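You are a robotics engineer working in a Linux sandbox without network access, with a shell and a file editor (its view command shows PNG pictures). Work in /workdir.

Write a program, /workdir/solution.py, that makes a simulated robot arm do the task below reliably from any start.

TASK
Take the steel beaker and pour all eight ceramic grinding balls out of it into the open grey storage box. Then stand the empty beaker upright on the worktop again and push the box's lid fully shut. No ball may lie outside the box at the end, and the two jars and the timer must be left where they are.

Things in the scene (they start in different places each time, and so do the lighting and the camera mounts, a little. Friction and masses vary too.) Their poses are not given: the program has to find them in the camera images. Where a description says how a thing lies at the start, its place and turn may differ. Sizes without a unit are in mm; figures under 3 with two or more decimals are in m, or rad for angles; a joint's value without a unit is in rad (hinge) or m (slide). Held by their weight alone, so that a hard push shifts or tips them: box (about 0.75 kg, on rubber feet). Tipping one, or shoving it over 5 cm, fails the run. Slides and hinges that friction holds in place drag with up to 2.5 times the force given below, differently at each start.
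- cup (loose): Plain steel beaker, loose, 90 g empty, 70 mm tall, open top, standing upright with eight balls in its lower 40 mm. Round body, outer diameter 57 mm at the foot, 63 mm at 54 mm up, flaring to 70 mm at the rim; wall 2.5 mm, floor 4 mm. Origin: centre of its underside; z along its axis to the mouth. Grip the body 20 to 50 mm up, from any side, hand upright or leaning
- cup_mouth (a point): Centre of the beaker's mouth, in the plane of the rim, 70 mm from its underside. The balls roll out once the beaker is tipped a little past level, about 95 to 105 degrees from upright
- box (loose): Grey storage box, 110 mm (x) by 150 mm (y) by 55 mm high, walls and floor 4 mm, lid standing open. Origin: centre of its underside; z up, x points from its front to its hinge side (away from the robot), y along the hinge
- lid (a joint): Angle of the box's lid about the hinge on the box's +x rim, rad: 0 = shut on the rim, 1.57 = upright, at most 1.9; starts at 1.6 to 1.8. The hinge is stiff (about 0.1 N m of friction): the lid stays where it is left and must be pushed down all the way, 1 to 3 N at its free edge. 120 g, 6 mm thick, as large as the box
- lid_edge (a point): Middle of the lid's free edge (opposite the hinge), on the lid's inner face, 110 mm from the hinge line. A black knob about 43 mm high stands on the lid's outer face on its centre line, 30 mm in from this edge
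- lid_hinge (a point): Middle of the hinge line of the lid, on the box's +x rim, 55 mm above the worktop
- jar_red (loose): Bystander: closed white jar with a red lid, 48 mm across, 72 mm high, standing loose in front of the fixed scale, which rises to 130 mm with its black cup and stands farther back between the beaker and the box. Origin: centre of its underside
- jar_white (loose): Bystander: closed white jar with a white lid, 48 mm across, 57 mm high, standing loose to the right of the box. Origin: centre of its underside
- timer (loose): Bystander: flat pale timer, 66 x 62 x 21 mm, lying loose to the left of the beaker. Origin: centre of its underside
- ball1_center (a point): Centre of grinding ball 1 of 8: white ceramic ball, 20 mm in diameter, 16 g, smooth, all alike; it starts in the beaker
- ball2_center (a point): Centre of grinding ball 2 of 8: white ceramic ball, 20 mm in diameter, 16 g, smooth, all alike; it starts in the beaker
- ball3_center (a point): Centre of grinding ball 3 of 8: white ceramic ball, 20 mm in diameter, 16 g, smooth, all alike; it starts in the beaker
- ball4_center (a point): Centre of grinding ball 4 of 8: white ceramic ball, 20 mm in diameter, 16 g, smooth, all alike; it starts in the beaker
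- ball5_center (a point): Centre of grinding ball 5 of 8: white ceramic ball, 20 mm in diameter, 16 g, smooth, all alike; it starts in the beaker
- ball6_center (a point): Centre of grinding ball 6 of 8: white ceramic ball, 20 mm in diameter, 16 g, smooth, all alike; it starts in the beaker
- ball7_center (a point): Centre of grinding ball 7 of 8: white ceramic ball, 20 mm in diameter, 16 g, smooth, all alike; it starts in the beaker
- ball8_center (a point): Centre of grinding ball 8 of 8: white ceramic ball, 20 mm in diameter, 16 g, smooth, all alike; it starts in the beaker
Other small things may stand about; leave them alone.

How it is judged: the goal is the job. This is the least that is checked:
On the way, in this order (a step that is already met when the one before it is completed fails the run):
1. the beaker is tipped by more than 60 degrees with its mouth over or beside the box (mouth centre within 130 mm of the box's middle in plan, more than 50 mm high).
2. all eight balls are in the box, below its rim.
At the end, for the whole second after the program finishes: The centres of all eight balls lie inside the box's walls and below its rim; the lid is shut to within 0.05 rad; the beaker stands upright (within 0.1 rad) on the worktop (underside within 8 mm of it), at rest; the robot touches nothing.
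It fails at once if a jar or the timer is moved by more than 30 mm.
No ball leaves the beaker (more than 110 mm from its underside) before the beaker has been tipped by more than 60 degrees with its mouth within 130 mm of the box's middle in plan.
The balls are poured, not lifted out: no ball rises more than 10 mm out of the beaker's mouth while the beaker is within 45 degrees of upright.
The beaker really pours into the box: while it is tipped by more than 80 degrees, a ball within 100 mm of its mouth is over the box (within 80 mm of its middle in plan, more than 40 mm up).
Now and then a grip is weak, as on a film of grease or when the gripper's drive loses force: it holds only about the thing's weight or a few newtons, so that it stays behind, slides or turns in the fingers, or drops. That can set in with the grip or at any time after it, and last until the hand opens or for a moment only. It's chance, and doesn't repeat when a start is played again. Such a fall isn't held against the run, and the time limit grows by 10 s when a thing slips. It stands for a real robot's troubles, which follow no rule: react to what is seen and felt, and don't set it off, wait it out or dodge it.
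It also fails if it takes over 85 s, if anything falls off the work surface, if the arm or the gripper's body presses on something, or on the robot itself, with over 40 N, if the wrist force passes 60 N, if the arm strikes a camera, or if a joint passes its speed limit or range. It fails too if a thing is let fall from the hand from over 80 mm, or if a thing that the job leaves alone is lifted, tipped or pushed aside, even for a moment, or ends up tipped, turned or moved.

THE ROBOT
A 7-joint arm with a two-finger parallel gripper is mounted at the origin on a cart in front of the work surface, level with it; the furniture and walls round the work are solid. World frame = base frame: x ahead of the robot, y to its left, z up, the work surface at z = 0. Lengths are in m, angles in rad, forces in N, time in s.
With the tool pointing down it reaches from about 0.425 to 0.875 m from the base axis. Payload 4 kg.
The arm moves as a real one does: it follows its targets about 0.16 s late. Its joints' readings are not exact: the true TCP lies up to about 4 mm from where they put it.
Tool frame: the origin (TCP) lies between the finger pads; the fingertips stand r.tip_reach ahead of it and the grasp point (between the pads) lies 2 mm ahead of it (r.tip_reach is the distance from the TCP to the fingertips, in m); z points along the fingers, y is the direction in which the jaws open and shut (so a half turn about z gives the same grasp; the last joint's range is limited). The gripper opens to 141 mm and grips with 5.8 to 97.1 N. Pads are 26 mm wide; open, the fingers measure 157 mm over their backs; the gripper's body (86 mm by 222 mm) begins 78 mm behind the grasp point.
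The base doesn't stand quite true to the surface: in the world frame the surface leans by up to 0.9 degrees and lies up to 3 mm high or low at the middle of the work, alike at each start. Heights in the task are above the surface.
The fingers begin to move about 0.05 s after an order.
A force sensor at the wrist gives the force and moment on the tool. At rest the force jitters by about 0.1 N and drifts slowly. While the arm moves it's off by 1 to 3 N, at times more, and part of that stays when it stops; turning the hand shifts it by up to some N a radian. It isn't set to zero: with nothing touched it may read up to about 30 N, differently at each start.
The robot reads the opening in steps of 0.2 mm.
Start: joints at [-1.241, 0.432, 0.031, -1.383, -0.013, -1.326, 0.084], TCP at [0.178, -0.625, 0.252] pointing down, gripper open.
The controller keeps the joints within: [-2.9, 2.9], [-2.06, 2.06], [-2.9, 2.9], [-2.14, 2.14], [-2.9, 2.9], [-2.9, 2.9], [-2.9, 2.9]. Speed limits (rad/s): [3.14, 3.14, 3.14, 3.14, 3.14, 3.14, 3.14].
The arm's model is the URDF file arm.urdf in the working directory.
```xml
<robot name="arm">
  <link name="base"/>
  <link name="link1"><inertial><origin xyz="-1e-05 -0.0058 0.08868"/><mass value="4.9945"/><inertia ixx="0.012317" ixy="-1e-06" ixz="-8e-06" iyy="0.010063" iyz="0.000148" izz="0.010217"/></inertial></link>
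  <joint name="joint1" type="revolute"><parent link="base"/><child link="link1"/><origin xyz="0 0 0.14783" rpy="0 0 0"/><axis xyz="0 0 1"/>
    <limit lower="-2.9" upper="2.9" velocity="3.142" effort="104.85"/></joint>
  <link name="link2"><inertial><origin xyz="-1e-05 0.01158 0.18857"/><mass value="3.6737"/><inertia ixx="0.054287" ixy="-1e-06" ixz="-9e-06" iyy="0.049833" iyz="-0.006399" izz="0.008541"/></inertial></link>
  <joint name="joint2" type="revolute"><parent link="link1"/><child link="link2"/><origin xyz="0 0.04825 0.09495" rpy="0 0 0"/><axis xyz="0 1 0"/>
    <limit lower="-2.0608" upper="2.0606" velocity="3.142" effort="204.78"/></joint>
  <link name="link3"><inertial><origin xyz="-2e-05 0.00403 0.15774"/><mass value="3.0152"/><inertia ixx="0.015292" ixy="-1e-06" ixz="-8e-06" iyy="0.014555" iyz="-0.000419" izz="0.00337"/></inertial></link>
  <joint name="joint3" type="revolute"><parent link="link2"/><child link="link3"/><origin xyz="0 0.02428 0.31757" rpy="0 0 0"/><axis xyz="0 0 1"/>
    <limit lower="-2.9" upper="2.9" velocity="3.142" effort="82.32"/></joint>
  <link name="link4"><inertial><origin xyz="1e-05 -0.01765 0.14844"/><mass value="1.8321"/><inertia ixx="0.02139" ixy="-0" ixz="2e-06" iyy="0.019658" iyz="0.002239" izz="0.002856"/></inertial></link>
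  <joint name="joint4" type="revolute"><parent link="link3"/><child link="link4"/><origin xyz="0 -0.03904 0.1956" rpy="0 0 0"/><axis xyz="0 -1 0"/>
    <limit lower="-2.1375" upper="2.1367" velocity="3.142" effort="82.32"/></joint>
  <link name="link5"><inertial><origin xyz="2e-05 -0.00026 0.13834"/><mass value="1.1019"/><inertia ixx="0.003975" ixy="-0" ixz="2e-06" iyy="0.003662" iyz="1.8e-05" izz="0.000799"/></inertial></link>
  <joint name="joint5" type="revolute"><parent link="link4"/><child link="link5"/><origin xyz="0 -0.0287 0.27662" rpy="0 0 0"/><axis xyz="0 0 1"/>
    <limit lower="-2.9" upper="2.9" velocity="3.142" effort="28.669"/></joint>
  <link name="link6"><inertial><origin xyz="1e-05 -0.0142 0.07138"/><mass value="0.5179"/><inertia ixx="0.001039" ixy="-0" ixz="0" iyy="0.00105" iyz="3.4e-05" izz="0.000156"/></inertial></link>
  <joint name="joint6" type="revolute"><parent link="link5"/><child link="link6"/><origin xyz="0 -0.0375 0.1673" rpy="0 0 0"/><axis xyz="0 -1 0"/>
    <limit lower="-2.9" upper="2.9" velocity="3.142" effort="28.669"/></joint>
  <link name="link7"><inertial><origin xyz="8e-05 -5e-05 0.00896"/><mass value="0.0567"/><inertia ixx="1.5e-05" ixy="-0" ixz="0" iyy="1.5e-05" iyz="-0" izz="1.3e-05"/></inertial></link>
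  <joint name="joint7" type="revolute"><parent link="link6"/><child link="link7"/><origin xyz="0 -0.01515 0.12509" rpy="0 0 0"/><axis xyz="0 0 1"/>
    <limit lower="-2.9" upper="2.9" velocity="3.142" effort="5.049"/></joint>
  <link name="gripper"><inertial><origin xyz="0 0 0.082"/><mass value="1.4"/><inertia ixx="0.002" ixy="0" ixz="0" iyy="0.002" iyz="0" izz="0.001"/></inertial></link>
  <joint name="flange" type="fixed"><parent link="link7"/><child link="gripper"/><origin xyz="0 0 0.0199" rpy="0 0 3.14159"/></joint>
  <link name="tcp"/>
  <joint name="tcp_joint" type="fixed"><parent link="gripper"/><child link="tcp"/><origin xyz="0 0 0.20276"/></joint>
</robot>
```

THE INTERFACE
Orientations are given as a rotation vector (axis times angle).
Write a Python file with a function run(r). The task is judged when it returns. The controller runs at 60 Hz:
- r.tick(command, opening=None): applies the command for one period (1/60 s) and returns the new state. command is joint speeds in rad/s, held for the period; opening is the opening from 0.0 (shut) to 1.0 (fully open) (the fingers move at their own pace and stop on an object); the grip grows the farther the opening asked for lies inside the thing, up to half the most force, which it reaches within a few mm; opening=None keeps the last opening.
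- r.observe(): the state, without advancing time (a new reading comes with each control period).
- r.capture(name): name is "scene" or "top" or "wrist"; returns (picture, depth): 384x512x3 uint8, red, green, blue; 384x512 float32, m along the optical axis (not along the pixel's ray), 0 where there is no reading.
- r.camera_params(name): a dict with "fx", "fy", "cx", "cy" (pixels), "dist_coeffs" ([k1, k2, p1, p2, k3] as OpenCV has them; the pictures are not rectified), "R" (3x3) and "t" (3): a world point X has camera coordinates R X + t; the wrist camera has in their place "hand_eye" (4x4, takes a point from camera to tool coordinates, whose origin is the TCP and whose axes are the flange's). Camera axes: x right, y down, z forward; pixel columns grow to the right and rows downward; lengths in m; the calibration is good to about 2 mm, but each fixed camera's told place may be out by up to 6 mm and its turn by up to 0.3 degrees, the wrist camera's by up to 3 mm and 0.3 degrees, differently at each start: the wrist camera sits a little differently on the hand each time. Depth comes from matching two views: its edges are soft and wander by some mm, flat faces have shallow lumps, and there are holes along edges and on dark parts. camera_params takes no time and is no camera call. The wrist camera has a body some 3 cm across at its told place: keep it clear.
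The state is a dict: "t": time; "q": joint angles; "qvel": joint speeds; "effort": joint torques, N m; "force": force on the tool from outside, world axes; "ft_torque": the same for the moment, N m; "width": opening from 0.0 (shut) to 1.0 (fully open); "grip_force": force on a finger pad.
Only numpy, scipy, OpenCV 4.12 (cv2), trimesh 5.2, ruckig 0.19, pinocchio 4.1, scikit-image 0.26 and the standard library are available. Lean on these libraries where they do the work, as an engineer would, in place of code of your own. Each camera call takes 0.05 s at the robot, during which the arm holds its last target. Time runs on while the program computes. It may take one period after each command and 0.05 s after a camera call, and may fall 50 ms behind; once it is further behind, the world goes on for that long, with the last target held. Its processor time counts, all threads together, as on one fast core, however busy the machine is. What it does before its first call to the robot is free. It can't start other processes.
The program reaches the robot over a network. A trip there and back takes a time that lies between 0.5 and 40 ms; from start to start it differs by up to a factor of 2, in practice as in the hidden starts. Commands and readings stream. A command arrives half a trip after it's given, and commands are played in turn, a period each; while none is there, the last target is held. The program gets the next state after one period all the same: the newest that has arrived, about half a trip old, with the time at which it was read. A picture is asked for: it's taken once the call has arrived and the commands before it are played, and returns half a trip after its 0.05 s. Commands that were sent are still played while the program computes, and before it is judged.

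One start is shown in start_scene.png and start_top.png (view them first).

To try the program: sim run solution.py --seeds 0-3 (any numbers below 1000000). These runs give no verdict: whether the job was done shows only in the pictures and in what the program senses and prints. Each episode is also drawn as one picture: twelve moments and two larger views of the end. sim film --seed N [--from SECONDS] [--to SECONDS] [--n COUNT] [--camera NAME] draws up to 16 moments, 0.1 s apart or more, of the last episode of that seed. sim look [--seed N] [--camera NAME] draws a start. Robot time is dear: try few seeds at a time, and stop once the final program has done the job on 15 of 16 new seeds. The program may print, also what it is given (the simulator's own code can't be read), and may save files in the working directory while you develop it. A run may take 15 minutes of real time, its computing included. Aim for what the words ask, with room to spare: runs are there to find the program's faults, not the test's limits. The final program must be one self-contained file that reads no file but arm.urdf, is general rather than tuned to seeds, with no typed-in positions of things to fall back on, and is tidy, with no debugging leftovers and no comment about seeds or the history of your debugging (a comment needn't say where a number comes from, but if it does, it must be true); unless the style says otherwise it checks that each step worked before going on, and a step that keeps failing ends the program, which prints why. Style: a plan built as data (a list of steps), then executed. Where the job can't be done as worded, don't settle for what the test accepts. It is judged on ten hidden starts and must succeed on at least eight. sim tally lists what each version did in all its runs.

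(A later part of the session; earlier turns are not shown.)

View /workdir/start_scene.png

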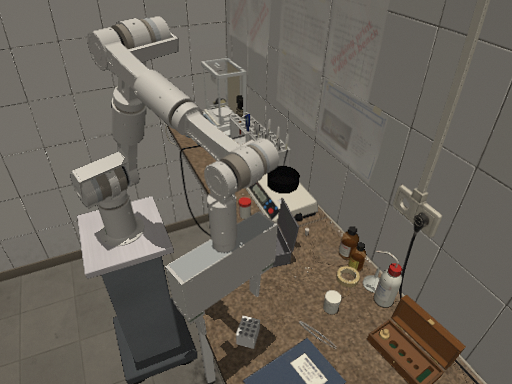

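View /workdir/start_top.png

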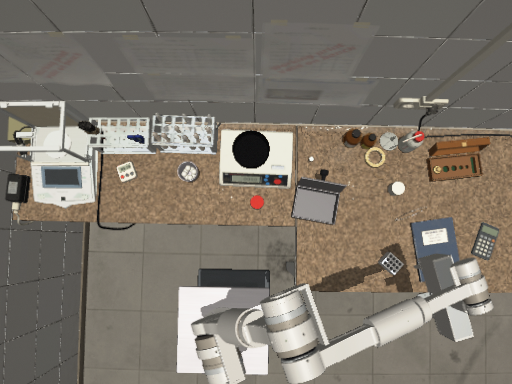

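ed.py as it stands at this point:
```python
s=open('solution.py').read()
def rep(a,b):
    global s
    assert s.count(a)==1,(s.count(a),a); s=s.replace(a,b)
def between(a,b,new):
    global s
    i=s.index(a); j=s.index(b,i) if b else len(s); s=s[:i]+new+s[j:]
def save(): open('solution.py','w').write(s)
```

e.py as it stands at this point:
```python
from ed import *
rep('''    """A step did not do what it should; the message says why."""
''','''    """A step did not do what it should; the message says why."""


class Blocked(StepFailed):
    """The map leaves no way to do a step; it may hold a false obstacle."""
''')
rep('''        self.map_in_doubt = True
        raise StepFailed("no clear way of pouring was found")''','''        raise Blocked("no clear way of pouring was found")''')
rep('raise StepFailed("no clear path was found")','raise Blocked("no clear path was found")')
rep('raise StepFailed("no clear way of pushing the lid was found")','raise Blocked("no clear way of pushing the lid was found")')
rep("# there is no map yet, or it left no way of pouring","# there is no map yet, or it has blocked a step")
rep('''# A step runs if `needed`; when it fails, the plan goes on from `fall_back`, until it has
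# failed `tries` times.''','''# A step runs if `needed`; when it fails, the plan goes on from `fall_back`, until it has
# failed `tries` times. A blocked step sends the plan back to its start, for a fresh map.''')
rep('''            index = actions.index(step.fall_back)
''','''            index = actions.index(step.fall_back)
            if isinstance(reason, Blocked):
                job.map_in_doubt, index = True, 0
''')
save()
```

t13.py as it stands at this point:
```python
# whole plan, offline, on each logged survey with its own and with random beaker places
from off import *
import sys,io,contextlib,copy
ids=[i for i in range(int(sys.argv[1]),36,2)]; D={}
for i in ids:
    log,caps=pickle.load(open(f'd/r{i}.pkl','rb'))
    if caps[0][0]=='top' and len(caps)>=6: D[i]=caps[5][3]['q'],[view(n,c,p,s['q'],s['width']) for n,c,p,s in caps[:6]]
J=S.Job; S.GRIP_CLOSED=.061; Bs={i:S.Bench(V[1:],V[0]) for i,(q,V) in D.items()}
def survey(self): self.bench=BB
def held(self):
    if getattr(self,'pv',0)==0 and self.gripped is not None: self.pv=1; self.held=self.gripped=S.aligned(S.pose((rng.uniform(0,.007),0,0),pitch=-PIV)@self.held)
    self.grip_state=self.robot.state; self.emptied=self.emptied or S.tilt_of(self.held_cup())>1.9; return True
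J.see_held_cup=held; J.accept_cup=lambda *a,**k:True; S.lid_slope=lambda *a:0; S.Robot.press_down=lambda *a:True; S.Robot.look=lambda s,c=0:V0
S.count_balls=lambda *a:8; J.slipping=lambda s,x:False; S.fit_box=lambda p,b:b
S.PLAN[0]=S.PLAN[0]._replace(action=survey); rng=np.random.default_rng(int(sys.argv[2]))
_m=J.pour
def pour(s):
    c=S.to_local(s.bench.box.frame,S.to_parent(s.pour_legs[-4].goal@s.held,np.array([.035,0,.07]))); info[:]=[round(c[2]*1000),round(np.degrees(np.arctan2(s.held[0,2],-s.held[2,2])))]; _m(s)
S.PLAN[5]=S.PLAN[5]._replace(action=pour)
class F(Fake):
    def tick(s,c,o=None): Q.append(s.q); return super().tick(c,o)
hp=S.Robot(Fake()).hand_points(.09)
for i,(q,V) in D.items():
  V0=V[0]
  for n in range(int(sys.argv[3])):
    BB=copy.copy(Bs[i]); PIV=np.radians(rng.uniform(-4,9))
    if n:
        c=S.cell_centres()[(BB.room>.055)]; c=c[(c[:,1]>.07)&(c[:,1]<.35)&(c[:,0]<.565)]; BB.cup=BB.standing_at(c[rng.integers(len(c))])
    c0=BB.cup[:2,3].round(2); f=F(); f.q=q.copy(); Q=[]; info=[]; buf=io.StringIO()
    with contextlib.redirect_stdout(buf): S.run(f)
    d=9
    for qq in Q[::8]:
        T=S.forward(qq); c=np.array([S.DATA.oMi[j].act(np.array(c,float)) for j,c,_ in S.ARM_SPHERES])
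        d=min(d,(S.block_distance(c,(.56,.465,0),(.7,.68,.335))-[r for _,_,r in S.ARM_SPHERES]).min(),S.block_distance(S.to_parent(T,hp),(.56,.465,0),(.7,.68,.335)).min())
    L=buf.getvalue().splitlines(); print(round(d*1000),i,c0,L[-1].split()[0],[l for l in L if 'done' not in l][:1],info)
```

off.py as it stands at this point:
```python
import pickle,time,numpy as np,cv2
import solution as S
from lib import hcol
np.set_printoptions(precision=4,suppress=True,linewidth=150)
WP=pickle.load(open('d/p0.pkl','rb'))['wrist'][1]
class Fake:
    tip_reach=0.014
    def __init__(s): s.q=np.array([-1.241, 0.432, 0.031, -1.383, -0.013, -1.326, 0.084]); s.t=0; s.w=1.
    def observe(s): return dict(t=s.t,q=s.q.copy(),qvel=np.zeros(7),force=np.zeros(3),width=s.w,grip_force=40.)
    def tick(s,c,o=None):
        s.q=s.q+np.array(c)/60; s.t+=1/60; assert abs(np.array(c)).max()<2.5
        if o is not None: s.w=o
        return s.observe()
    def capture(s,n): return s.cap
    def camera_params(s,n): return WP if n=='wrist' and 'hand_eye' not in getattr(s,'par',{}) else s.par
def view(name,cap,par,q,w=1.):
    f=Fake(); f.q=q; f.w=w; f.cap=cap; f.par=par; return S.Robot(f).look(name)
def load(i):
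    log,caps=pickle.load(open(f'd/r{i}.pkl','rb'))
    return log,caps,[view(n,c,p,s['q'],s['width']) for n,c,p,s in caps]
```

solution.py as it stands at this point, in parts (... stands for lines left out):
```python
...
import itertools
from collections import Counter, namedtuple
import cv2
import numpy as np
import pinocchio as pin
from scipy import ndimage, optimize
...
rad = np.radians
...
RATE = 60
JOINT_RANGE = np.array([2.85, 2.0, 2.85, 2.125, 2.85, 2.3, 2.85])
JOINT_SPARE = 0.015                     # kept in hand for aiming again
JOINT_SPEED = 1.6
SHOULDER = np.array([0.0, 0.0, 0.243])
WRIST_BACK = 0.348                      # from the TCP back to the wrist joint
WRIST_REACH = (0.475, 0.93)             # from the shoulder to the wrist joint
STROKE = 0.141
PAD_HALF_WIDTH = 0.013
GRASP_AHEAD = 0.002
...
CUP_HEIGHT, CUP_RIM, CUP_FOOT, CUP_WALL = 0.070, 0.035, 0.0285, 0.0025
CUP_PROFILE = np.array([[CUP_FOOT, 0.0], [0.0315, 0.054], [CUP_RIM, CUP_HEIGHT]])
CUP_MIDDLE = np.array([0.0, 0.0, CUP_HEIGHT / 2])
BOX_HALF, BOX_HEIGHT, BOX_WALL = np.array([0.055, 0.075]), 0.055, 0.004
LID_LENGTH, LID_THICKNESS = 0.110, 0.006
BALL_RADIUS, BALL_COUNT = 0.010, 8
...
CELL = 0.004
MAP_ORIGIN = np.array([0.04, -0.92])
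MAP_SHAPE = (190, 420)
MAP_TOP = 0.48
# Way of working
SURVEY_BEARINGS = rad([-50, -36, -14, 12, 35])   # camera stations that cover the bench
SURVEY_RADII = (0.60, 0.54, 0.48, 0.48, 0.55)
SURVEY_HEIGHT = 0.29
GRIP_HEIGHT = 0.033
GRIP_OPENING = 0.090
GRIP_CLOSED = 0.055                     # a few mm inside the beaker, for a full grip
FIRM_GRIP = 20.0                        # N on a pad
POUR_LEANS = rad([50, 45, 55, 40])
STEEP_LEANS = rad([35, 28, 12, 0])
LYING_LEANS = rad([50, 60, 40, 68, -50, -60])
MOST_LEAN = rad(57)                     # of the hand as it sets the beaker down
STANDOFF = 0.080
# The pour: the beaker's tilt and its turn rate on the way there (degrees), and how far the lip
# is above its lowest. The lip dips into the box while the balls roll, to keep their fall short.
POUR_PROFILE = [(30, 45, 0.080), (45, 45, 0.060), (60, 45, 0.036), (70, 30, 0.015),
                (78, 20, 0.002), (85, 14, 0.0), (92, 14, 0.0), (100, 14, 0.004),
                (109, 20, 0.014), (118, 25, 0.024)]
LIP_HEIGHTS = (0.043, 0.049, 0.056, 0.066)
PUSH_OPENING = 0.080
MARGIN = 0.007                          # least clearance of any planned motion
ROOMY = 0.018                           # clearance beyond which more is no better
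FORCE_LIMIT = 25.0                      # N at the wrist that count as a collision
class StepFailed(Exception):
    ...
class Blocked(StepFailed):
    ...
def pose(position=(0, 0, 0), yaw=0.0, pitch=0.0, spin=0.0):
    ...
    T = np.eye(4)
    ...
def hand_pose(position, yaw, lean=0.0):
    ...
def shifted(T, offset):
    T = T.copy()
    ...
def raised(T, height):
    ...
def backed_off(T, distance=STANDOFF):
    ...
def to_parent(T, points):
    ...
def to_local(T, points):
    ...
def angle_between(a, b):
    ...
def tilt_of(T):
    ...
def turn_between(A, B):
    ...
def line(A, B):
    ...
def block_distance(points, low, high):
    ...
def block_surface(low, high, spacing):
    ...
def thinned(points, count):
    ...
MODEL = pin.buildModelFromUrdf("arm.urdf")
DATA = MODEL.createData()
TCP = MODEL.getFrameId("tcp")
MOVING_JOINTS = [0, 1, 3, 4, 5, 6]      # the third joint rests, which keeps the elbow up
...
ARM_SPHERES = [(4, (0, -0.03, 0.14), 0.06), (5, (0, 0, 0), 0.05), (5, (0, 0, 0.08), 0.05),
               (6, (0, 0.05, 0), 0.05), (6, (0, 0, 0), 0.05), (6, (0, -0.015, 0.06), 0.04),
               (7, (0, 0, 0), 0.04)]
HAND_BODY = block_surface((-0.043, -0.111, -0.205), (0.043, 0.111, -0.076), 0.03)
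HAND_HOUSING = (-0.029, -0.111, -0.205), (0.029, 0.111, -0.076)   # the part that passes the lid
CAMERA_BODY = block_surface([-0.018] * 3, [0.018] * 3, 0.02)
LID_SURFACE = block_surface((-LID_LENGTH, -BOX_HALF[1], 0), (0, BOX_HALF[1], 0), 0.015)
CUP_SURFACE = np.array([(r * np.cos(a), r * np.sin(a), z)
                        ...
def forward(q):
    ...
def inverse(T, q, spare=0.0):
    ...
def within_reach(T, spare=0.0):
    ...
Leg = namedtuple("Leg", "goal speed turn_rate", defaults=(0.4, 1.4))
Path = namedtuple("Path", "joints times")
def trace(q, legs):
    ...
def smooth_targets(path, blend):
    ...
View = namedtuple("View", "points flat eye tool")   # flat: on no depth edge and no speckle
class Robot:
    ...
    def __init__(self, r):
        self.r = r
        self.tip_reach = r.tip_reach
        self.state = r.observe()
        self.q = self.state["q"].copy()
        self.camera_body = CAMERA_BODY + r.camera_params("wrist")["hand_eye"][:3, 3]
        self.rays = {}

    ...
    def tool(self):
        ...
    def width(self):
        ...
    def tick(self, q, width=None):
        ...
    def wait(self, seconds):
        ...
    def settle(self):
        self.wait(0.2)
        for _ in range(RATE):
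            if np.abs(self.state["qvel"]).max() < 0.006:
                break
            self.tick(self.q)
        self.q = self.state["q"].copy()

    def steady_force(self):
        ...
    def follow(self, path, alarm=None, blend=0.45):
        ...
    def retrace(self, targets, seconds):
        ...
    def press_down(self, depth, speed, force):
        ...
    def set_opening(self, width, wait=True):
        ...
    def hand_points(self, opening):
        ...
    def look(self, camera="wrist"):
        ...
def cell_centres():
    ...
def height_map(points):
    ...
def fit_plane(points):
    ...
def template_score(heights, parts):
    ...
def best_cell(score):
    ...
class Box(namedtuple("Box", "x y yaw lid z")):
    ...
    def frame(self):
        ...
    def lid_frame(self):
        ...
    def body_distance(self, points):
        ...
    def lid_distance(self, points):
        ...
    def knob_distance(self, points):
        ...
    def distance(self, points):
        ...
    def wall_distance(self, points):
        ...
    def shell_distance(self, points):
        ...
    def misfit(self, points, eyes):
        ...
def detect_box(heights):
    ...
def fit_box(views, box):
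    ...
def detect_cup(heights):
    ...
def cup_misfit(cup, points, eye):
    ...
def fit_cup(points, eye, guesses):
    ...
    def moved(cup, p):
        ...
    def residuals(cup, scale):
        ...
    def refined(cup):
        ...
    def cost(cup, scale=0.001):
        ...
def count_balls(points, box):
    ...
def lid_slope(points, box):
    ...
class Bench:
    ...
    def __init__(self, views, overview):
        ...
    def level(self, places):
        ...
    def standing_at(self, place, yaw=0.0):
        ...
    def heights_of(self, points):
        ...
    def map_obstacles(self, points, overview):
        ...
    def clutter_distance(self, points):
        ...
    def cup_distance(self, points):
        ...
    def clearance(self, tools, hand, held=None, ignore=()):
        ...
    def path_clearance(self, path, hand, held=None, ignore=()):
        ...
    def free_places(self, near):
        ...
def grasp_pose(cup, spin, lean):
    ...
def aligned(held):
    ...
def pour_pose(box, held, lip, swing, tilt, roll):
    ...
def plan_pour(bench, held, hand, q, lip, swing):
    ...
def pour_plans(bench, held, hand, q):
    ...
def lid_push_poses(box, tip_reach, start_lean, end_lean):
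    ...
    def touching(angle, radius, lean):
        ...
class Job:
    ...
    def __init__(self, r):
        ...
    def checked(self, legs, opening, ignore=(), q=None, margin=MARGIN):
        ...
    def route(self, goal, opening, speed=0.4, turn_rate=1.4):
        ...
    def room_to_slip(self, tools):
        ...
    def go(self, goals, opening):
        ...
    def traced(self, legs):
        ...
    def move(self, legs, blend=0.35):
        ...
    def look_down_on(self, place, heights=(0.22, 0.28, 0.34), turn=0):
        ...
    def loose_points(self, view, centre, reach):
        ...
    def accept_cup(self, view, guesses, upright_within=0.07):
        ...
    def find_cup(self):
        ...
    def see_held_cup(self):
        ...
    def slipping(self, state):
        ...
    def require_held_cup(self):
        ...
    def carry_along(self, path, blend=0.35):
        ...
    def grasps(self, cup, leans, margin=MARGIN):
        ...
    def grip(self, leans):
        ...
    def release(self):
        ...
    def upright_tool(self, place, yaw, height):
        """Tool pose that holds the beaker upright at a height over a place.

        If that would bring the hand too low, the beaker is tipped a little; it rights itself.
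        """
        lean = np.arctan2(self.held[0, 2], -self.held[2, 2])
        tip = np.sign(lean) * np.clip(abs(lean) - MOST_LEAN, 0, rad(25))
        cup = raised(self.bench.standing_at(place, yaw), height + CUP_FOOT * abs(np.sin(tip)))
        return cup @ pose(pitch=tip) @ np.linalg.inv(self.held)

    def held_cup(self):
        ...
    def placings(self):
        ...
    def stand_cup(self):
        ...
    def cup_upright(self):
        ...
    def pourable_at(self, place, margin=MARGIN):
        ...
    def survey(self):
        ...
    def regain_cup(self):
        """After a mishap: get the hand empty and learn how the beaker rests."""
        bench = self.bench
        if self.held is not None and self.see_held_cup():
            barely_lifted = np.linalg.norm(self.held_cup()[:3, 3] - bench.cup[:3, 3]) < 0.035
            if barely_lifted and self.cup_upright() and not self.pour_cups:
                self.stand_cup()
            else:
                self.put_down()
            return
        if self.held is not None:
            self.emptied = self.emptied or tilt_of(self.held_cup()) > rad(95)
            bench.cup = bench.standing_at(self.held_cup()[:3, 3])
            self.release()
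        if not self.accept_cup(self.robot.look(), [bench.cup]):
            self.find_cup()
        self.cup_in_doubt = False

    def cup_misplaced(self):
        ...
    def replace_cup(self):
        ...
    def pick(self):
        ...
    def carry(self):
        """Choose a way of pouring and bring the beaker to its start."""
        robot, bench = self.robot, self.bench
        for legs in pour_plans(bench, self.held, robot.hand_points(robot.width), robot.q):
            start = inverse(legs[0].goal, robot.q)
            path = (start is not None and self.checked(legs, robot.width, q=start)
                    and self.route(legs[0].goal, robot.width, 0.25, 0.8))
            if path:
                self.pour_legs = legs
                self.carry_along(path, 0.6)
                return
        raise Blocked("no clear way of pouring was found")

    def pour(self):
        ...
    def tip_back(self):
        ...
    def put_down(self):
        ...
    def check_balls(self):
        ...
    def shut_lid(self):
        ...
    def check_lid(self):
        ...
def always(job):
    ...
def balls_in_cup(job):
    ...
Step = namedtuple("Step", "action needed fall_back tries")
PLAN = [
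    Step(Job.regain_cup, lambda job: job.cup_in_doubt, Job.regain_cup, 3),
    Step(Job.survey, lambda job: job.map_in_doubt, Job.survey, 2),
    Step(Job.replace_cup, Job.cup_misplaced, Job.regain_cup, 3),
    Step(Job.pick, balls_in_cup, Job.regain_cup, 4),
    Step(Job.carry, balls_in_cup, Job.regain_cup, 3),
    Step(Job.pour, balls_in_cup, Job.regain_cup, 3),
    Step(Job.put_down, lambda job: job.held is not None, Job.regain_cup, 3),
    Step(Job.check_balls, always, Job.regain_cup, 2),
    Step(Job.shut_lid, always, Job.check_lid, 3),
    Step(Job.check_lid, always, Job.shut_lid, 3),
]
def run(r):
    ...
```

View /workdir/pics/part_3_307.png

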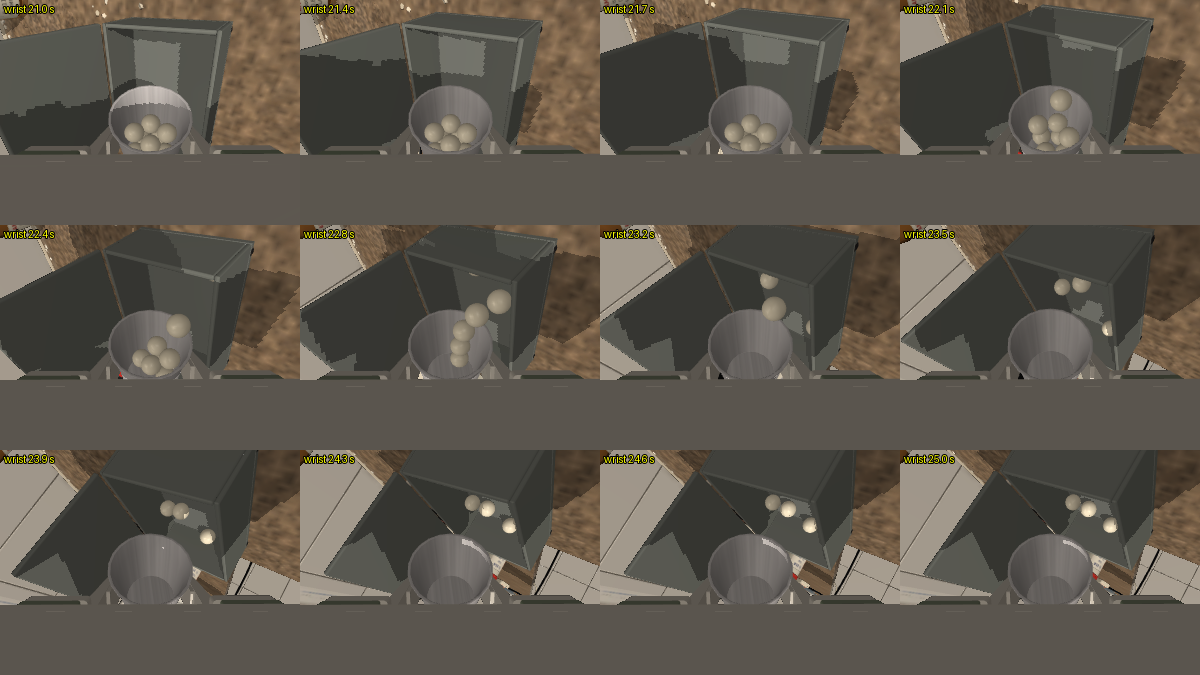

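```bash
cd /workdir && export OPENBLAS_NUM_THREADS=1; sed -i 's/def survey(self): self.bench=BB/def survey(self): self.bench=BB; self.map_in_doubt=False/; s/S.PLAN\[0\]=S.PLAN\[0\]/S.PLAN[1]=S.PLAN[1]/' t13.py; (python t13.py 0 3 4 > o7.txt & python t13.py 1 4 4 > o8.txt; wait); cat o7.txt o8.txt | wc -l; sort -n o7.txt o8.txt | head -3; grep -hv '\[\] \[' o7.txt o8.txt; sim run solution.py --seeds 400-407
```

```text
144
11 31 [0.46 0.28] 30.7 [] [49, 55]
14 17 [0.56 0.3 ] 30.0 [] [49, 48]
16 19 [0.54 0.28] 29.8 [] [49, 53]
9000 29 [0.56 0.08] Giving ['  0.0 s  replace_cup: no clear path was found'] []
seed 400: ran (48.94 s, 1.66 s of it while the program computed)
  peaks (forces smoothed over 0.04 s; joint_speed as a share of its limit): {'wrist_N': 15.26, 'joint_speed': 0.55}
  printed:
      7.6 s  survey: done
     13.2 s  pick: done
     18.6 s  carry: done
     24.7 s  pour: done
     35.3 s  put_down: done
     38.6 s  check_balls: done
     46.2 s  shut_lid: done
     47.6 s  check_lid: done
seed 401: ran (48.96 s, 1.68 s of it while the program computed)
  peaks (forces smoothed over 0.04 s; joint_speed as a share of its limit): {'wrist_N': 14.07, 'joint_speed': 0.51}
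  printed:
      7.6 s  survey: done
     13.0 s  pick: done
     17.6 s  carry: done
     23.9 s  pour: done
     35.0 s  put_down: done
     38.4 s  check_balls: done
     46.2 s  shut_lid: done
     47.7 s  check_lid: done
seed 402: ran (47.82 s, 1.62 s of it while the program computed)
  peaks (forces smoothed over 0.04 s; joint_speed as a share of its limit): {'wrist_N': 15.46, 'joint_speed': 0.56}
  printed:
      7.9 s  survey: done
     13.4 s  pick: done
     18.1 s  carry: done
     24.2 s  pour: done
     34.3 s  put_down: done
     37.4 s  check_balls: done
     45.2 s  shut_lid: done
     46.5 s  check_lid: done
seed 403: ran (47.18 s, 1.65 s of it while the program computed)
  peaks (forces smoothed over 0.04 s; joint_speed as a share of its limit): {'wrist_N': 15.92, 'joint_speed': 0.53}
  printed:
      7.8 s  survey: done
     13.4 s  pick: done
     17.6 s  carry: done
     23.9 s  pour: done
     33.7 s  put_down: done
     36.6 s  check_balls: done
     44.4 s  shut_lid: done
     45.9 s  check_lid: done
seed 404: ran (49.18 s, 1.93 s of it while the program computed)
  peaks (forces smoothed over 0.04 s; joint_speed as a share of its limit): {'wrist_N': 13.58, 'joint_speed': 0.54}
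  printed:
      7.8 s  survey: done
     13.3 s  pick: done
     18.8 s  carry: done
     25.3 s  pour: done
     34.9 s  put_down: done
     37.8 s  check_balls: done
     45.8 s  shut_lid: done
     47.9 s  check_lid: done
seed 405: ran (14.82 s, 1.21 s of it while the program computed)
  peaks (forces smoothed over 0.04 s; joint_speed as a share of its limit): {'wrist_N': 5.09, 'joint_speed': 0.49}
  printed:
      7.5 s  survey: done
     13.1 s  replace_cup: the beaker slipped by 8 mm and 6 degrees
     13.2 s  regain_cup: the arm cannot follow the motion
     13.3 s  regain_cup: the arm cannot follow the motion
     13.5 s  regain_cup: the arm cannot follow the motion
    Giving up: regain_cup failed 3 times, last because the arm cannot follow the motion.
seed 406: ran (49.47 s, 1.57 s of it while the program computed)
  peaks (forces smoothed over 0.04 s; joint_speed as a share of its limit): {'wrist_N': 15.3, 'joint_speed': 0.54}
  printed:
      7.9 s  survey: done
     13.4 s  pick: done
     18.4 s  carry: done
     24.9 s  pour: done
     35.4 s  put_down: done
     38.6 s  check_balls: done
     46.7 s  shut_lid: done
     48.2 s  check_lid: done
seed 407: ran (47.02 s, 1.56 s of it while the program computed)
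  peaks (forces smoothed over 0.04 s; joint_speed as a share of its limit): {'wrist_N': 14.29, 'joint_speed': 0.56}
  printed:
      7.7 s  survey: done
     13.2 s  pick: done
     17.6 s  carry: done
     24.0 s  pour: done
     33.4 s  put_down: done
     36.5 s  check_balls: done
     44.3 s  shut_lid: done
     45.7 s  check_lid: done
seed 400 drawn, picture: /workdir/pics/film_86_400.png
seed 401 drawn, picture: /workdir/pics/film_86_401.png
seed 402 drawn, picture: /workdir/pics/film_86_402.png
seed 403 drawn, picture: /workdir/pics/film_86_403.png
seed 404 drawn, picture: /workdir/pics/film_86_404.png
seed 405 drawn, picture: /workdir/pics/film_86_405.png
seed 406 drawn, picture: /workdir/pics/film_86_406.png
seed 407 drawn, picture: /workdir/pics/film_86_407.png
8 run
```

View /workdir/pics/film_86_405.png

```bash
cd /workdir && cp solution.py v20.py; cat solution.py harness.py > dev.py; sim film --seed 405 --from 10.5 --to 14 --n 12 --camera wrist
```

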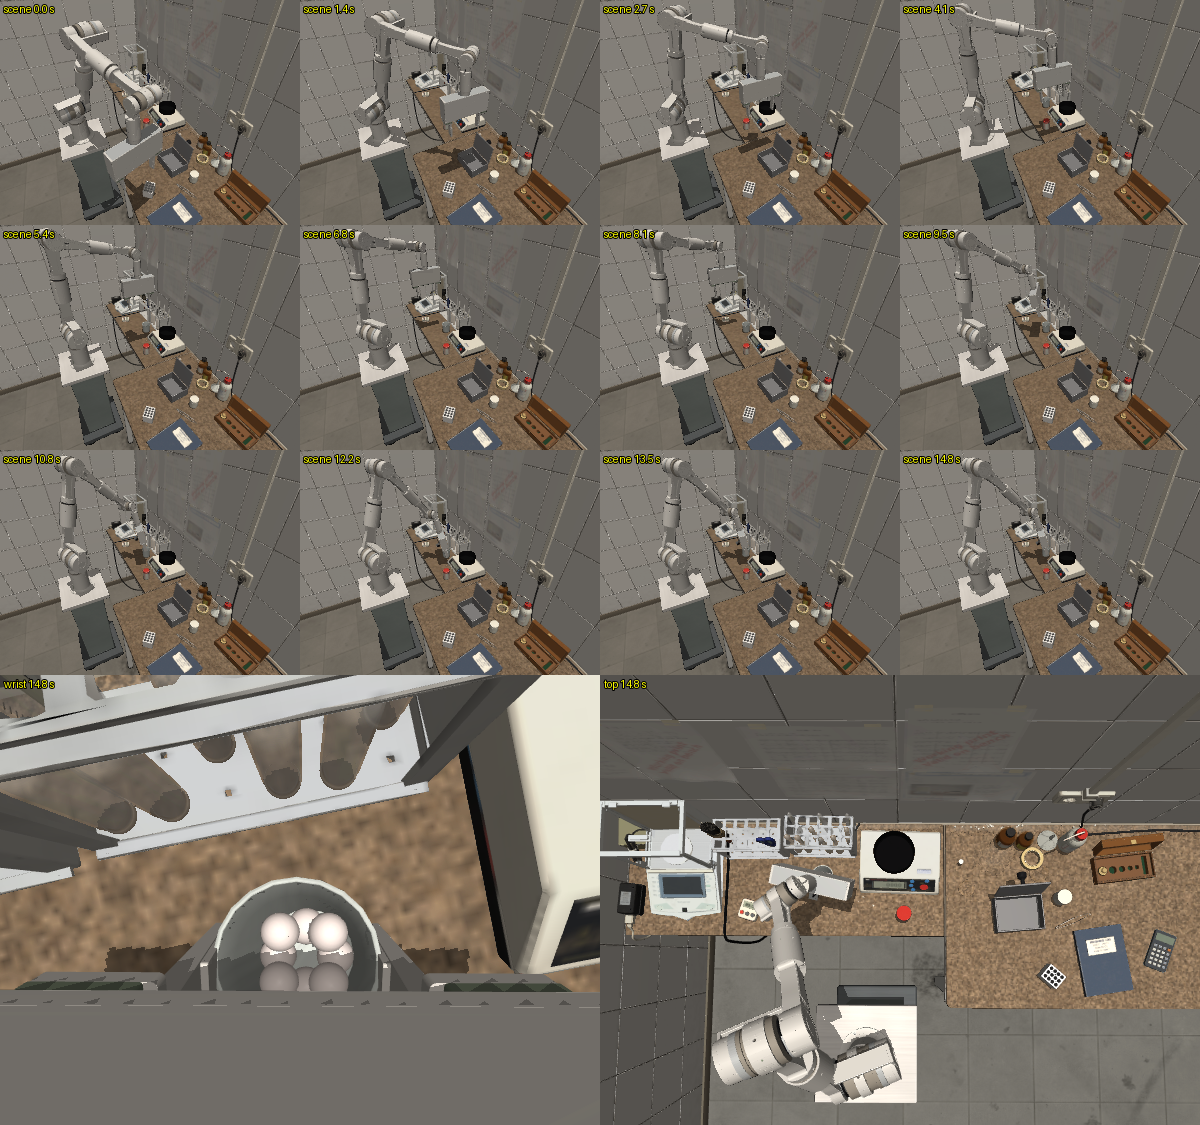

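```text
picture: /workdir/pics/part_4_405.png
```

View /workdir/pics/part_4_405.png

```bash
cd /workdir && sim run dev.py --seeds 405
```

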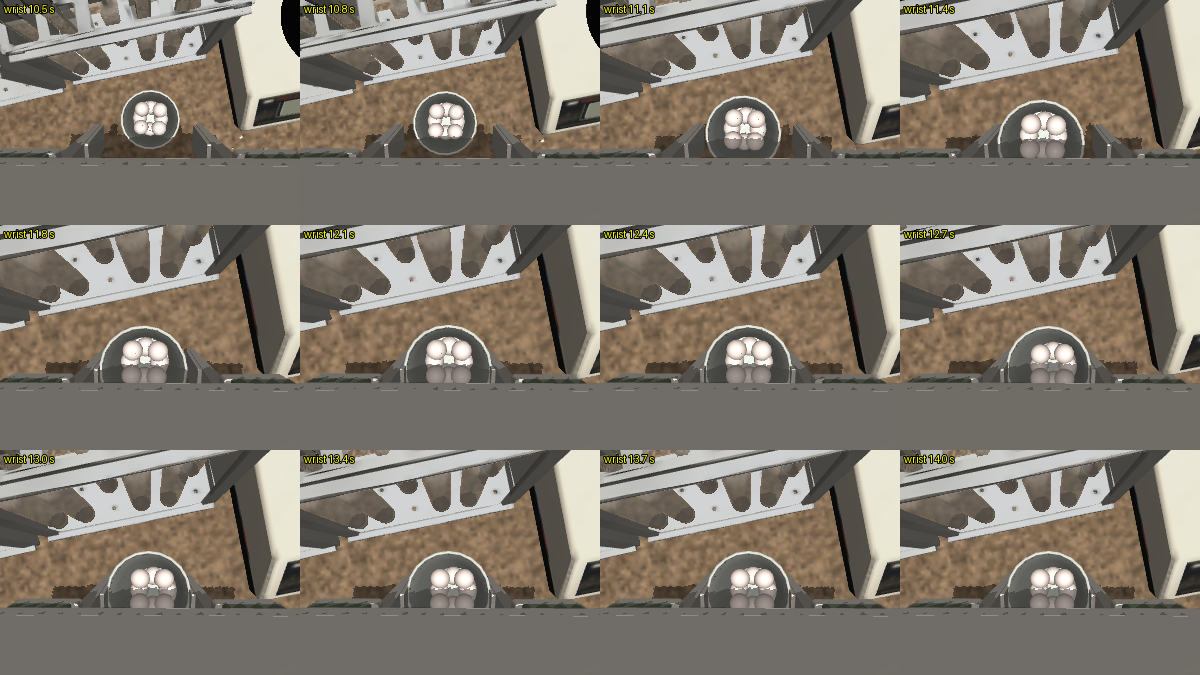

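```text
seed 405: ran (90.89 s, 3.83 s of it while the program computed)
  peaks (forces smoothed over 0.04 s; joint_speed as a share of its limit): {'wrist_N': 12.63, 'joint_speed': 0.52}
  printed:
           fit_box [0.4342, -0.4772, 0.0869, 1.7368, 0.0022]
      7.5 s  survey: done
           held True 12.2 [ 1.   3.3 -3.1] 14.8 66.1 48.5 False
           held True 13.2 [ 0.7  3.1 -2.8] 14.9 66.1 48.5 False
           held True 14.8 [ 0.7  3.1 -2.9] 14.9 66.1 48.5 False
     18.7 s  replace_cup: done
           held True 23.2 [ 4.3  2.4 -0.7] 56.2 60.5 48.0 False
           held True 24.2 [ 4.4  2.5 -0.6] 56.0 60.5 48.1 False
     24.2 s  pick: done
           held True 26.9 [ 6.6  2.6 -1.3] 60.9 60.3 17.5 False
     26.9 s  carry: the grip has gone weak
           held True 27.1 [ 6.4  2.4 -1.3] 61.3 60.3 17.5 False
           held True 28.9 [ 6.3  2.4 -1.3] 61.5 60.3 17.5 False
     33.2 s  regain_cup: done
           held True 36.6 [ 4.   2.9 -1.2] 51.0 60.5 26.6 False
           held True 37.5 [ 4.3  2.4 -1.4] 52.8 60.3 26.4 False
     37.5 s  pick: done
           held True 42.3 [ 9.7  2.4 -1. ] 44.1 59.8 26.4 False
     42.3 s  carry: done
           held True 44.6 [11.6  2.6 -1.3] 42.0 59.4 48.5 False
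     44.6 s  pour: the beaker slipped by 8 mm and 9 degrees
           held True 44.7 [10.9  2.7 -0.7] 41.8 59.4 48.5 False
           held True 47.5 [11.5  2.5 -1.4] 42.5 59.4 48.5 False
           held True 49.8 [10.9  2.6 -0.9] 42.4 59.4 48.5 False
     53.7 s  regain_cup: done
           held True 56.8 [ 4.9  2.7 -2.2] 50.9 60.7 48.1 False
           held True 57.8 [ 4.4  2.7 -1.8] 50.8 60.7 48.2 False
     57.8 s  pick: done
           held True 60.5 [ 4.4  2.7 -1.7] 50.7 60.7 48.2 False
     60.5 s  carry: done
           held True 62.7 [ 4.5  2.9 -1.4] 50.3 60.7 48.2 False
           held True 66.9 [ 6.   2.6 -1.9] 48.5 60.3 48.3 True
     66.9 s  pour: done
           held True 70.0 [ 5.3  2.5 -1.7] 48.6 60.3 48.3 True
           held True 72.7 [ 5.2  2.4 -1.6] 48.6 60.3 48.3 True
     76.6 s  put_down: done
           fit_box [0.4362, -0.4788, 0.078, 1.7363, 0.0022]
           count_balls 8
     79.9 s  check_balls: done
     87.9 s  shut_lid: done
     89.5 s  check_lid: done
    log 39
seed 405 drawn, picture: /workdir/pics/film_87_405.png
1 run
```

```bash
cd /workdir && export OPENBLAS_NUM_THREADS=1; cat > t16.py <<'E'
from off import *
log,caps=pickle.load(open('d/r39.pkl','rb')); last=None
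for c,o,s in log:
    k=(round(s['grip_force']/4),o)
    if k!=last and s['t']>22 and s['t']<58: print(round(s['t'],2),round(s['grip_force'],1),round(s['width']*141,1),round(o*141),end=' | ')
    last=k
print()
for i in range(39):
    log,caps=pickle.load(open(f'd/r{i}.pkl','rb')); print(i,sorted({round(c[3]['grip_force']) for c in caps}),end='; ')
E
python t16.py; grep -n "def stand_cup" -A22 solution.py
```

```text
22.66 0.0 89.9 55 | 22.94 34.8 60.9 55 | 22.96 48.0 60.5 55 | 26.1 29.1 60.0 55 | 26.12 22.5 60.0 55 | 26.13 19.9 60.0 55 | 26.18 17.8 60.3 55 | 31.49 48.4 59.6 55 | 31.54 48.3 59.6 90 | 31.59 5.8 60.0 90 | 31.61 0.0 61.1 90 | 36.03 0.0 89.9 55 | 36.32 9.4 60.7 55 | 36.33 48.3 60.3 55 | 36.5 35.6 60.3 55 | 36.52 30.6 60.3 55 | 36.58 26.6 60.5 55 | 43.11 48.8 59.4 55 | 51.99 48.2 59.4 90 | 52.04 7.5 60.0 90 | 52.06 0.0 61.1 90 | 56.23 0.0 89.9 55 | 56.52 38.0 60.9 55 | 56.53 48.1 60.7 55 | 
0 [0, 48]; 1 [0, 48]; 2 [0, 49]; 3 [0, 48]; 4 [0, 48]; 5 [0, 49]; 6 [0, 48]; 7 [0, 48]; 8 [0, 48]; 9 [0, 48]; 10 [0, 48]; 11 [0, 48]; 12 [0, 48]; 13 [0, 48]; 14 [0, 48]; 15 [0, 48]; 16 [0, 48]; 17 [0, 48]; 18 [0, 48]; 19 [0, 13, 48]; 20 [0, 10, 47, 48, 49]; 21 [0, 48]; 22 [0, 48, 49]; 23 [0, 48]; 24 [0, 48, 49]; 25 [0, 5, 48, 49]; 26 [0, 48]; 27 [0, 3, 46, 47, 48]; 28 [0, 48]; 29 [0, 48]; 30 [0, 48]; 31 [0, 48]; 32 [0, 5, 48, 49]; 33 [0]; 34 [0, 48]; 35 [0, 48, 49]; 36 [0, 48]; 37 [0, 48]; 38 [0, 48]; 1035:    def stand_cup(self):
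1036-        """Lower the held beaker by feel from a little above the worktop, and let go."""
1037-        robot, cup = self.robot, self.held_cup()
1038-        place, yaw = to_parent(cup, CUP_MIDDLE), np.arctan2(-cup[0, 1], cup[1, 1])
1039-        above = self.upright_tool(place, yaw, 0.025)
1040-        if np.linalg.norm(turn_between(robot.tool, above)) > rad(5):
1041-            self.move([Leg(above, 0.1, 1.0)], blend=0.25)
1042-            self.require_held_cup()
1043-        free = robot.steady_force()[2]
1044-        lower = self.traced([Leg(self.upright_tool(place, yaw, 0.010), 0.04, 0.5)])
1045-        if not robot.follow(lower, lambda state: state["force"][2] - free > 4, 0.2):
1046-            robot.press_down(0.022, 0.012, 2.0)
1047-        self.bench.cup = self.bench.standing_at(place)
1048-        self.release()
1049-        if not self.accept_cup(robot.look(), [self.bench.cup]) or not self.cup_upright():
1050-            raise StepFailed("the beaker does not stand upright")
1051-        self.cup_in_doubt = False
1052-
1053-    def cup_upright(self):
1054-        return tilt_of(self.bench.cup) < 1e-6
1055-
1056-    def pourable_at(self, place, margin=MARGIN):
1057-        grasps = self.grasps(self.bench.standing_at(place), POUR_LEANS, margin)
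```

```bash
cd /workdir && export OPENBLAS_NUM_THREADS=1; cat > e.py <<'E'
from ed import *
rep("FIRM_GRIP = 20.0 ","FIRM_GRIP = 35.0 ")
rep('''MOST_LEAN = rad(57)                     # of the hand as it sets the beaker down
''','''MOST_LEAN = rad(57)                     # of the hand as it sets the beaker down
MOST_TIP = rad(25)                      # from which a released beaker still rights itself
''')
rep("0, rad(25))","0, MOST_TIP)")
between('''        """Lower the held beaker by feel from''','''        if not robot.follow(lower,''','''        """Right the held beaker if there is room, lower it by feel, and let go."""
        robot, cup = self.robot, self.held_cup()
        place, yaw = to_parent(cup, CUP_MIDDLE), np.arctan2(-cup[0, 1], cup[1, 1])
        above = self.upright_tool(place, yaw, 0.025)
        if np.linalg.norm(turn_between(robot.tool, above)) > rad(8):
            path = self.checked([Leg(above, 0.1, 1.0)], robot.width)
            if path:
                robot.follow(path, blend=0.25)
                self.require_held_cup()
        if tilt_of(self.held_cup()) > MOST_TIP + rad(8):
            raise StepFailed("the beaker hangs too askew to be set down")
        surface = to_parent(self.held_cup(), CUP_SURFACE)
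        gap = np.min(surface[:, 2] - self.bench.level(surface))
        free = robot.steady_force()[2]
        lower = self.traced([Leg(raised(robot.tool, min(0.010 - gap, 0)), 0.04)])
''')
rep('''            barely_lifted = np.linalg.norm(self.held_cup()[:3, 3] - bench.cup[:3, 3]) < 0.035
            if barely_lifted and self.cup_upright() and not self.pour_cups:
''','''            cup = self.held_cup()
            barely_lifted = np.linalg.norm(cup[:3, 3] - bench.cup[:3, 3]) < 0.035
            if barely_lifted and tilt_of(cup) < MOST_TIP and self.cup_upright():
''')
save()
E
python e.py; awk 'length>100' solution.py; cat inject.py
cat > t17.py <<'E'
# offline: the beaker pivots and slides in the fingers at the first lift, or later; does the plan recover?
from off import *
import sys,io,contextlib,copy
ids=[i for i in range(int(sys.argv[1]),40,2)]; D={}
for i in ids:
    log,caps=pickle.load(open(f'd/r{i}.pkl','rb'))
    if caps[0][0]=='top' and len(caps)>=6: D[i]=caps[5][3]['q'],[view(n,c,p,s['q'],s['width']) for n,c,p,s in caps[:6]]
J=S.Job; S.GRIP_CLOSED=.061; Bs={i:S.Bench(V[1:],V[0]) for i,(q,V) in D.items()}
def survey(self): self.bench=BB; self.map_in_doubt=False
def held(self):
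    self.n=getattr(self,'n',0)+1
    if self.n==WHEN: self.held=S.aligned(S.pose(pitch=PIV)@self.held@S.pose((rng.uniform(-.005,.005),0,-rng.uniform(.0,.014))))
    self.grip_state=self.robot.state; self.emptied=self.emptied or S.tilt_of(self.held_cup())>1.75; return True
J.see_held_cup=held; J.accept_cup=lambda *a,**k:True; S.lid_slope=lambda *a:0; S.Robot.look=lambda s,c=0:V0
def pd(s,depth,speed,force):
    if S.trace(s.q,[S.Leg(S.raised(s.tool,-depth),speed)]) is None: print('press_down untraceable')
    return True
S.Robot.press_down=pd
S.count_balls=lambda *a:8; J.slipping=lambda s,x:False; S.fit_box=lambda p,b:b
S.PLAN[1]=S.PLAN[1]._replace(action=survey); rng=np.random.default_rng(int(sys.argv[2]))
for i,(q,V) in D.items():
  V0=V[0]
  for n in range(int(sys.argv[3])):
    BB=copy.copy(Bs[i]); PIV=np.radians(rng.uniform(-30,30)); WHEN=rng.choice([2,2,2,3,4,5,6,7])
    if n:
        c=S.cell_centres()[(BB.room>.055)]; c=c[(c[:,1]>.09)&(c[:,1]<.35)&(c[:,0]<.565)&(c[:,0]>(.53 if n%2 else 0))]; BB.cup=BB.standing_at(c[rng.integers(len(c))])
    c0=BB.cup[:2,3].round(2); f=Fake(); f.q=q.copy(); buf=io.StringIO()
    with contextlib.redirect_stdout(buf): S.run(f)
    L=buf.getvalue().splitlines(); print('FAIL' if 'Giving' in L[-1] else 'ok',i,c0,WHEN,round(np.degrees(PIV)),L[-1].split()[0],[l[8:] for l in L if 'done' not in l][:4])
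E
sed -i 's/grip_force=40\./grip_force=48./' off.py
(python t17.py 0 1 12 > o7.txt & python t17.py 1 2 12 > o8.txt; wait); cat o7.txt o8.txt | wc -l; grep -h FAIL o7.txt o8.txt; echo; grep -h "^ok" o7.txt o8.txt | grep -E "untrace|cannot|no clear|no free|askew"
```

```text

# ---- fault injection
_tick=_Rec.tick
def _t(s,c,o=None):
    f=FAULT; j=_J[0] if _J else None
    if o is not None and o>.5: s.until=min(getattr(s,'until',-1),s.last['t'])
    if j and not hasattr(s,'fired') and j.held is not None and j.gripped is not None and f[0](j):
        s.fired=1; s.until=s.last['t']+f[2]; s.w=s.last['width']+f[1]/141; s.saved=s.op; print('   FAULT at',round(s.last['t'],2)); s.active=True; o=s.w
    elif getattr(s,'active',0):
        if o is not None: s.active=False
        elif s.last['t']>s.until: s.active=False; o=s.saved
    return _tick(s,c,o)
_Rec.tick=_t
_J=[]; _i=Job.__init__
def _init(self,r): _i(self,r); _J.append(self)
Job.__init__=_init
_f=fit_cup
def fit_cup(p,e,g):
    c,n=_f(p,e,g)
    if _J[0].held is None: print('       rest',c[:3,3].round(3),round(float(np.degrees(tilt_of(c))),1),n,len(p))
    return c,n
480
FAIL 16 [0.55 0.34] 7 -18 Giving [' pour: the beaker slipped by 9 mm and 18 degrees', ' carry: no clear way of pouring was found', ' carry: no clear way of pouring was found', ' carry: no clear way of pouring was found']
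FAIL 26 [0.53 0.26] 4 -24 Giving [' pour: the beaker slipped by 13 mm and 24 degrees', ' carry: no clear way of pouring was found', ' carry: no clear way of pouring was found', ' carry: no clear way of pouring was found']
FAIL 26 [0.45 0.27] 4 -20 Giving [' pour: the beaker slipped by 9 mm and 20 degrees', ' carry: no clear way of pouring was found', ' carry: no clear way of pouring was found', ' carry: no clear way of pouring was found']
FAIL 1 [0.54 0.22] 5 28 Giving [' pour: the beaker slipped by 2 mm and 28 degrees', ' carry: no clear way of pouring was found', ' carry: no clear way of pouring was found', ' carry: no clear way of pouring was found']
FAIL 1 [0.48 0.19] 4 24 Giving [' pour: the beaker slipped by 7 mm and 24 degrees', ' carry: no clear way of pouring was found', ' carry: no clear way of pouring was found', ' carry: no clear way of pouring was found']
FAIL 3 [0.44 0.17] 4 20 Giving [' pour: the beaker slipped by 14 mm and 20 degrees', ' carry: no clear way of pouring was found', ' carry: no clear way of pouring was found', ' carry: no clear way of pouring was found']
FAIL 21 [0.56 0.27] 4 -21 Giving [' pour: the beaker slipped by 13 mm and 21 degrees', ' carry: no clear way of pouring was found', ' carry: no clear way of pouring was found', ' carry: no clear way of pouring was found']

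ok 4 [0.52 0.1 ] 7 16 30.2 [' put_down: the arm cannot follow the motion']
ok 24 [0.49 0.09] 2 17 34.9 [' pick: the beaker slipped by 5 mm and 17 degrees', 'wn untraceable']
ok 24 [0.54 0.29] 2 -9 35.9 [' pick: the beaker slipped by 3 mm and 9 degrees', 'wn untraceable']
ok 24 [0.5  0.24] 2 4 34.4 [' pick: the beaker slipped by 13 mm and 4 degrees', 'wn untraceable']
ok 15 [0.56 0.18] 2 -24 33.8 [' pick: the beaker slipped by 13 mm and 24 degrees', 'wn untraceable']
ok 15 [0.56 0.1 ] 7 -19 50.7 [' pour: the beaker slipped by 7 mm and 19 degrees', 'wn untraceable']
```

```bash
cd /workdir && export OPENBLAS_NUM_THREADS=1; python - <<'E'
s=open('t17.py').read()
s=s.replace("for i,(q,V) in D.items():\n  V0","""_c=J.carry
def carry(j):
    try: _c(j)
    except S.Blocked:
        r=j.robot; hand=r.hand_points(r.width); P=list(S.pour_plans(j.bench,j.held,hand,r.q)); o=[]
        for legs in P[:3]:
            st=S.inverse(legs[0].goal,r.q); o.append((st is not None and st.round(1).tolist(),st is not None and bool(j.checked(legs,r.width,q=st)),bool(j.route(legs[0].goal,r.width,.25,.8))))
        print('DBG',j.bench.cup[:2,3].round(2),np.round(j.bench.box,2),r.q.round(2),len(P),o[:1],file=sys.stderr); raise
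S.PLAN[4]=S.PLAN[4]._replace(action=carry)
for i,(q,V) in D.items():
  V0""")
open('t18.py','w').write(s)
E
(python t18.py 0 1 12 > o7.txt & python t18.py 1 2 12 > o8.txt; wait) 2>&1 | uniq
```

```text
DBG [ 0.32 -0.4 ] [ 0.46 -0.39 -0.35  1.73 -0.  ] [-1.42  0.57  0.03 -2.    1.05 -1.05 -2.47] 0 []
DBG [ 0.4  -0.46] [ 0.42 -0.31 -0.25  1.63  0.  ] [-1.3   0.56  0.03 -1.97  1.29 -0.86 -2.34] 0 []
DBG [ 0.41 -0.48] [ 0.46 -0.34 -0.36  1.8  -0.  ] [-1.29  0.58  0.03 -1.95  1.33 -0.83 -2.32] 0 []
DBG [ 0.25 -0.46] [ 0.4  -0.39 -0.35  1.73  0.  ] [-1.59  0.56  0.03 -1.99  1.07 -1.03 -2.44] 0 []
DBG [ 0.25 -0.46] [ 0.4  -0.39 -0.35  1.73  0.  ] [-1.59  0.56  0.03 -1.99  1.07 -1.04 -2.44] 0 []
```

```bash
cd /workdir && export OPENBLAS_NUM_THREADS=1; cat > e.py <<'E'
from ed import *
rep('''        self.q = self.state["q"].copy()
        self.camera_body''','''        self.q = self.state["q"].copy()
        self.home = self.q.copy()
        self.camera_body''')
rep('''robot.hand_points(robot.width), robot.q):
            start = inverse(legs[0].goal, robot.q)
            path = (start is not None and self.checked(legs, robot.width, q=start)
                    and self.route(legs[0].goal, robot.width, 0.25, 0.8))
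            if path:
''','''robot.hand_points(robot.width), robot.home):
            path = self.route(legs[0].goal, robot.width, 0.25, 0.8)
            if path and self.checked(legs, robot.width, q=path.joints[-1]):
''')
save()
E
python e.py; awk 'length>100' solution.py
(python t17.py 0 1 12 > o7.txt & python t17.py 1 2 12 > o8.txt; wait); cat o7.txt o8.txt | wc -l; grep -h FAIL o7.txt o8.txt; echo; grep -h "^ok" o7.txt o8.txt | grep -E "cannot|no clear|no free|askew"; cat o7.txt o8.txt | awk '{print int($(NF>0?0:0))}' >/dev/null
(python t13.py 0 5 6 > o7.txt & python t13.py 1 6 6 > o8.txt; wait); cat o7.txt o8.txt | wc -l; sort -n o7.txt o8.txt | head -3; grep -hv '\[\] \[' o7.txt o8.txt; cat o7.txt o8.txt | awk '{print $(NF-1)}' | sort | uniq -c
sed -i 's/    self.bench=BB/    self.bench=BB; self.map_in_doubt=False/; s/S.PLAN\[0\]=S.PLAN\[0\]/S.PLAN[1]=S.PLAN[1]/' t2.py
(python t2.py 9 100 > o7.txt &  python t2.py 10 100 > o8.txt; wait); cat o7.txt o8.txt | wc -l; cat o7.txt o8.txt | grep -v '\[\] \['; cat o7.txt o8.txt | grep -oE '[0-9]+\.\]\), ' | sort | uniq -c
```

```text
480

ok 4 [0.52 0.1 ] 7 16 30.2 [' put_down: the arm cannot follow the motion']
216
12 17 [0.54 0.34] 36.9 [] [49, 45]
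15 19 [0.53 0.28] 29.7 [] [49, 49]
16 19 [0.54 0.28] 29.8 [] [49, 54]
9000 23 [0.54 0.08] Giving ['  0.0 s  replace_cup: no clear path was found'] []
     23 [48,
    174 [49,
     14 [50,
      1 [52,
      1 [54,
      2 [55,
      1 found']
200
[0.55 0.08] [ 0.46 -0.47  0.16  1.66] -> [0.55 0.08] cpu 0.6 Giving ['  5.2 s  replace_cup: no clear path was found'] [10, array([ -7., -23.,  43.]), 10]
[0.55 0.08] [ 0.42 -0.38 -0.08  1.62] -> [0.55 0.08] cpu 0.4 Giving ['  5.2 s  replace_cup: no clear path was found'] [9, array([ -2., -23.,  43.]), 12]
[0.54 0.08] [ 0.36 -0.44 -0.07  1.68] -> [0.54 0.08] cpu 0.4 Giving ['  5.2 s  replace_cup: no clear path was found'] [10, array([ -7., -23.,  43.]), 12]
[0.54 0.07] [ 0.41 -0.44 -0.02  1.65] -> [0.54 0.07] cpu 0.5 Giving ['  5.2 s  replace_cup: no clear path was found'] [10, array([ -7., -23.,  43.]), 12]
[0.56 0.07] [ 0.42 -0.37 -0.16  1.77] -> [0.56 0.07] cpu 0.6 Giving ['  5.2 s  replace_cup: no clear path was found'] [10, array([ -7., -23.,  43.]), 12]
    200 43.]),
```

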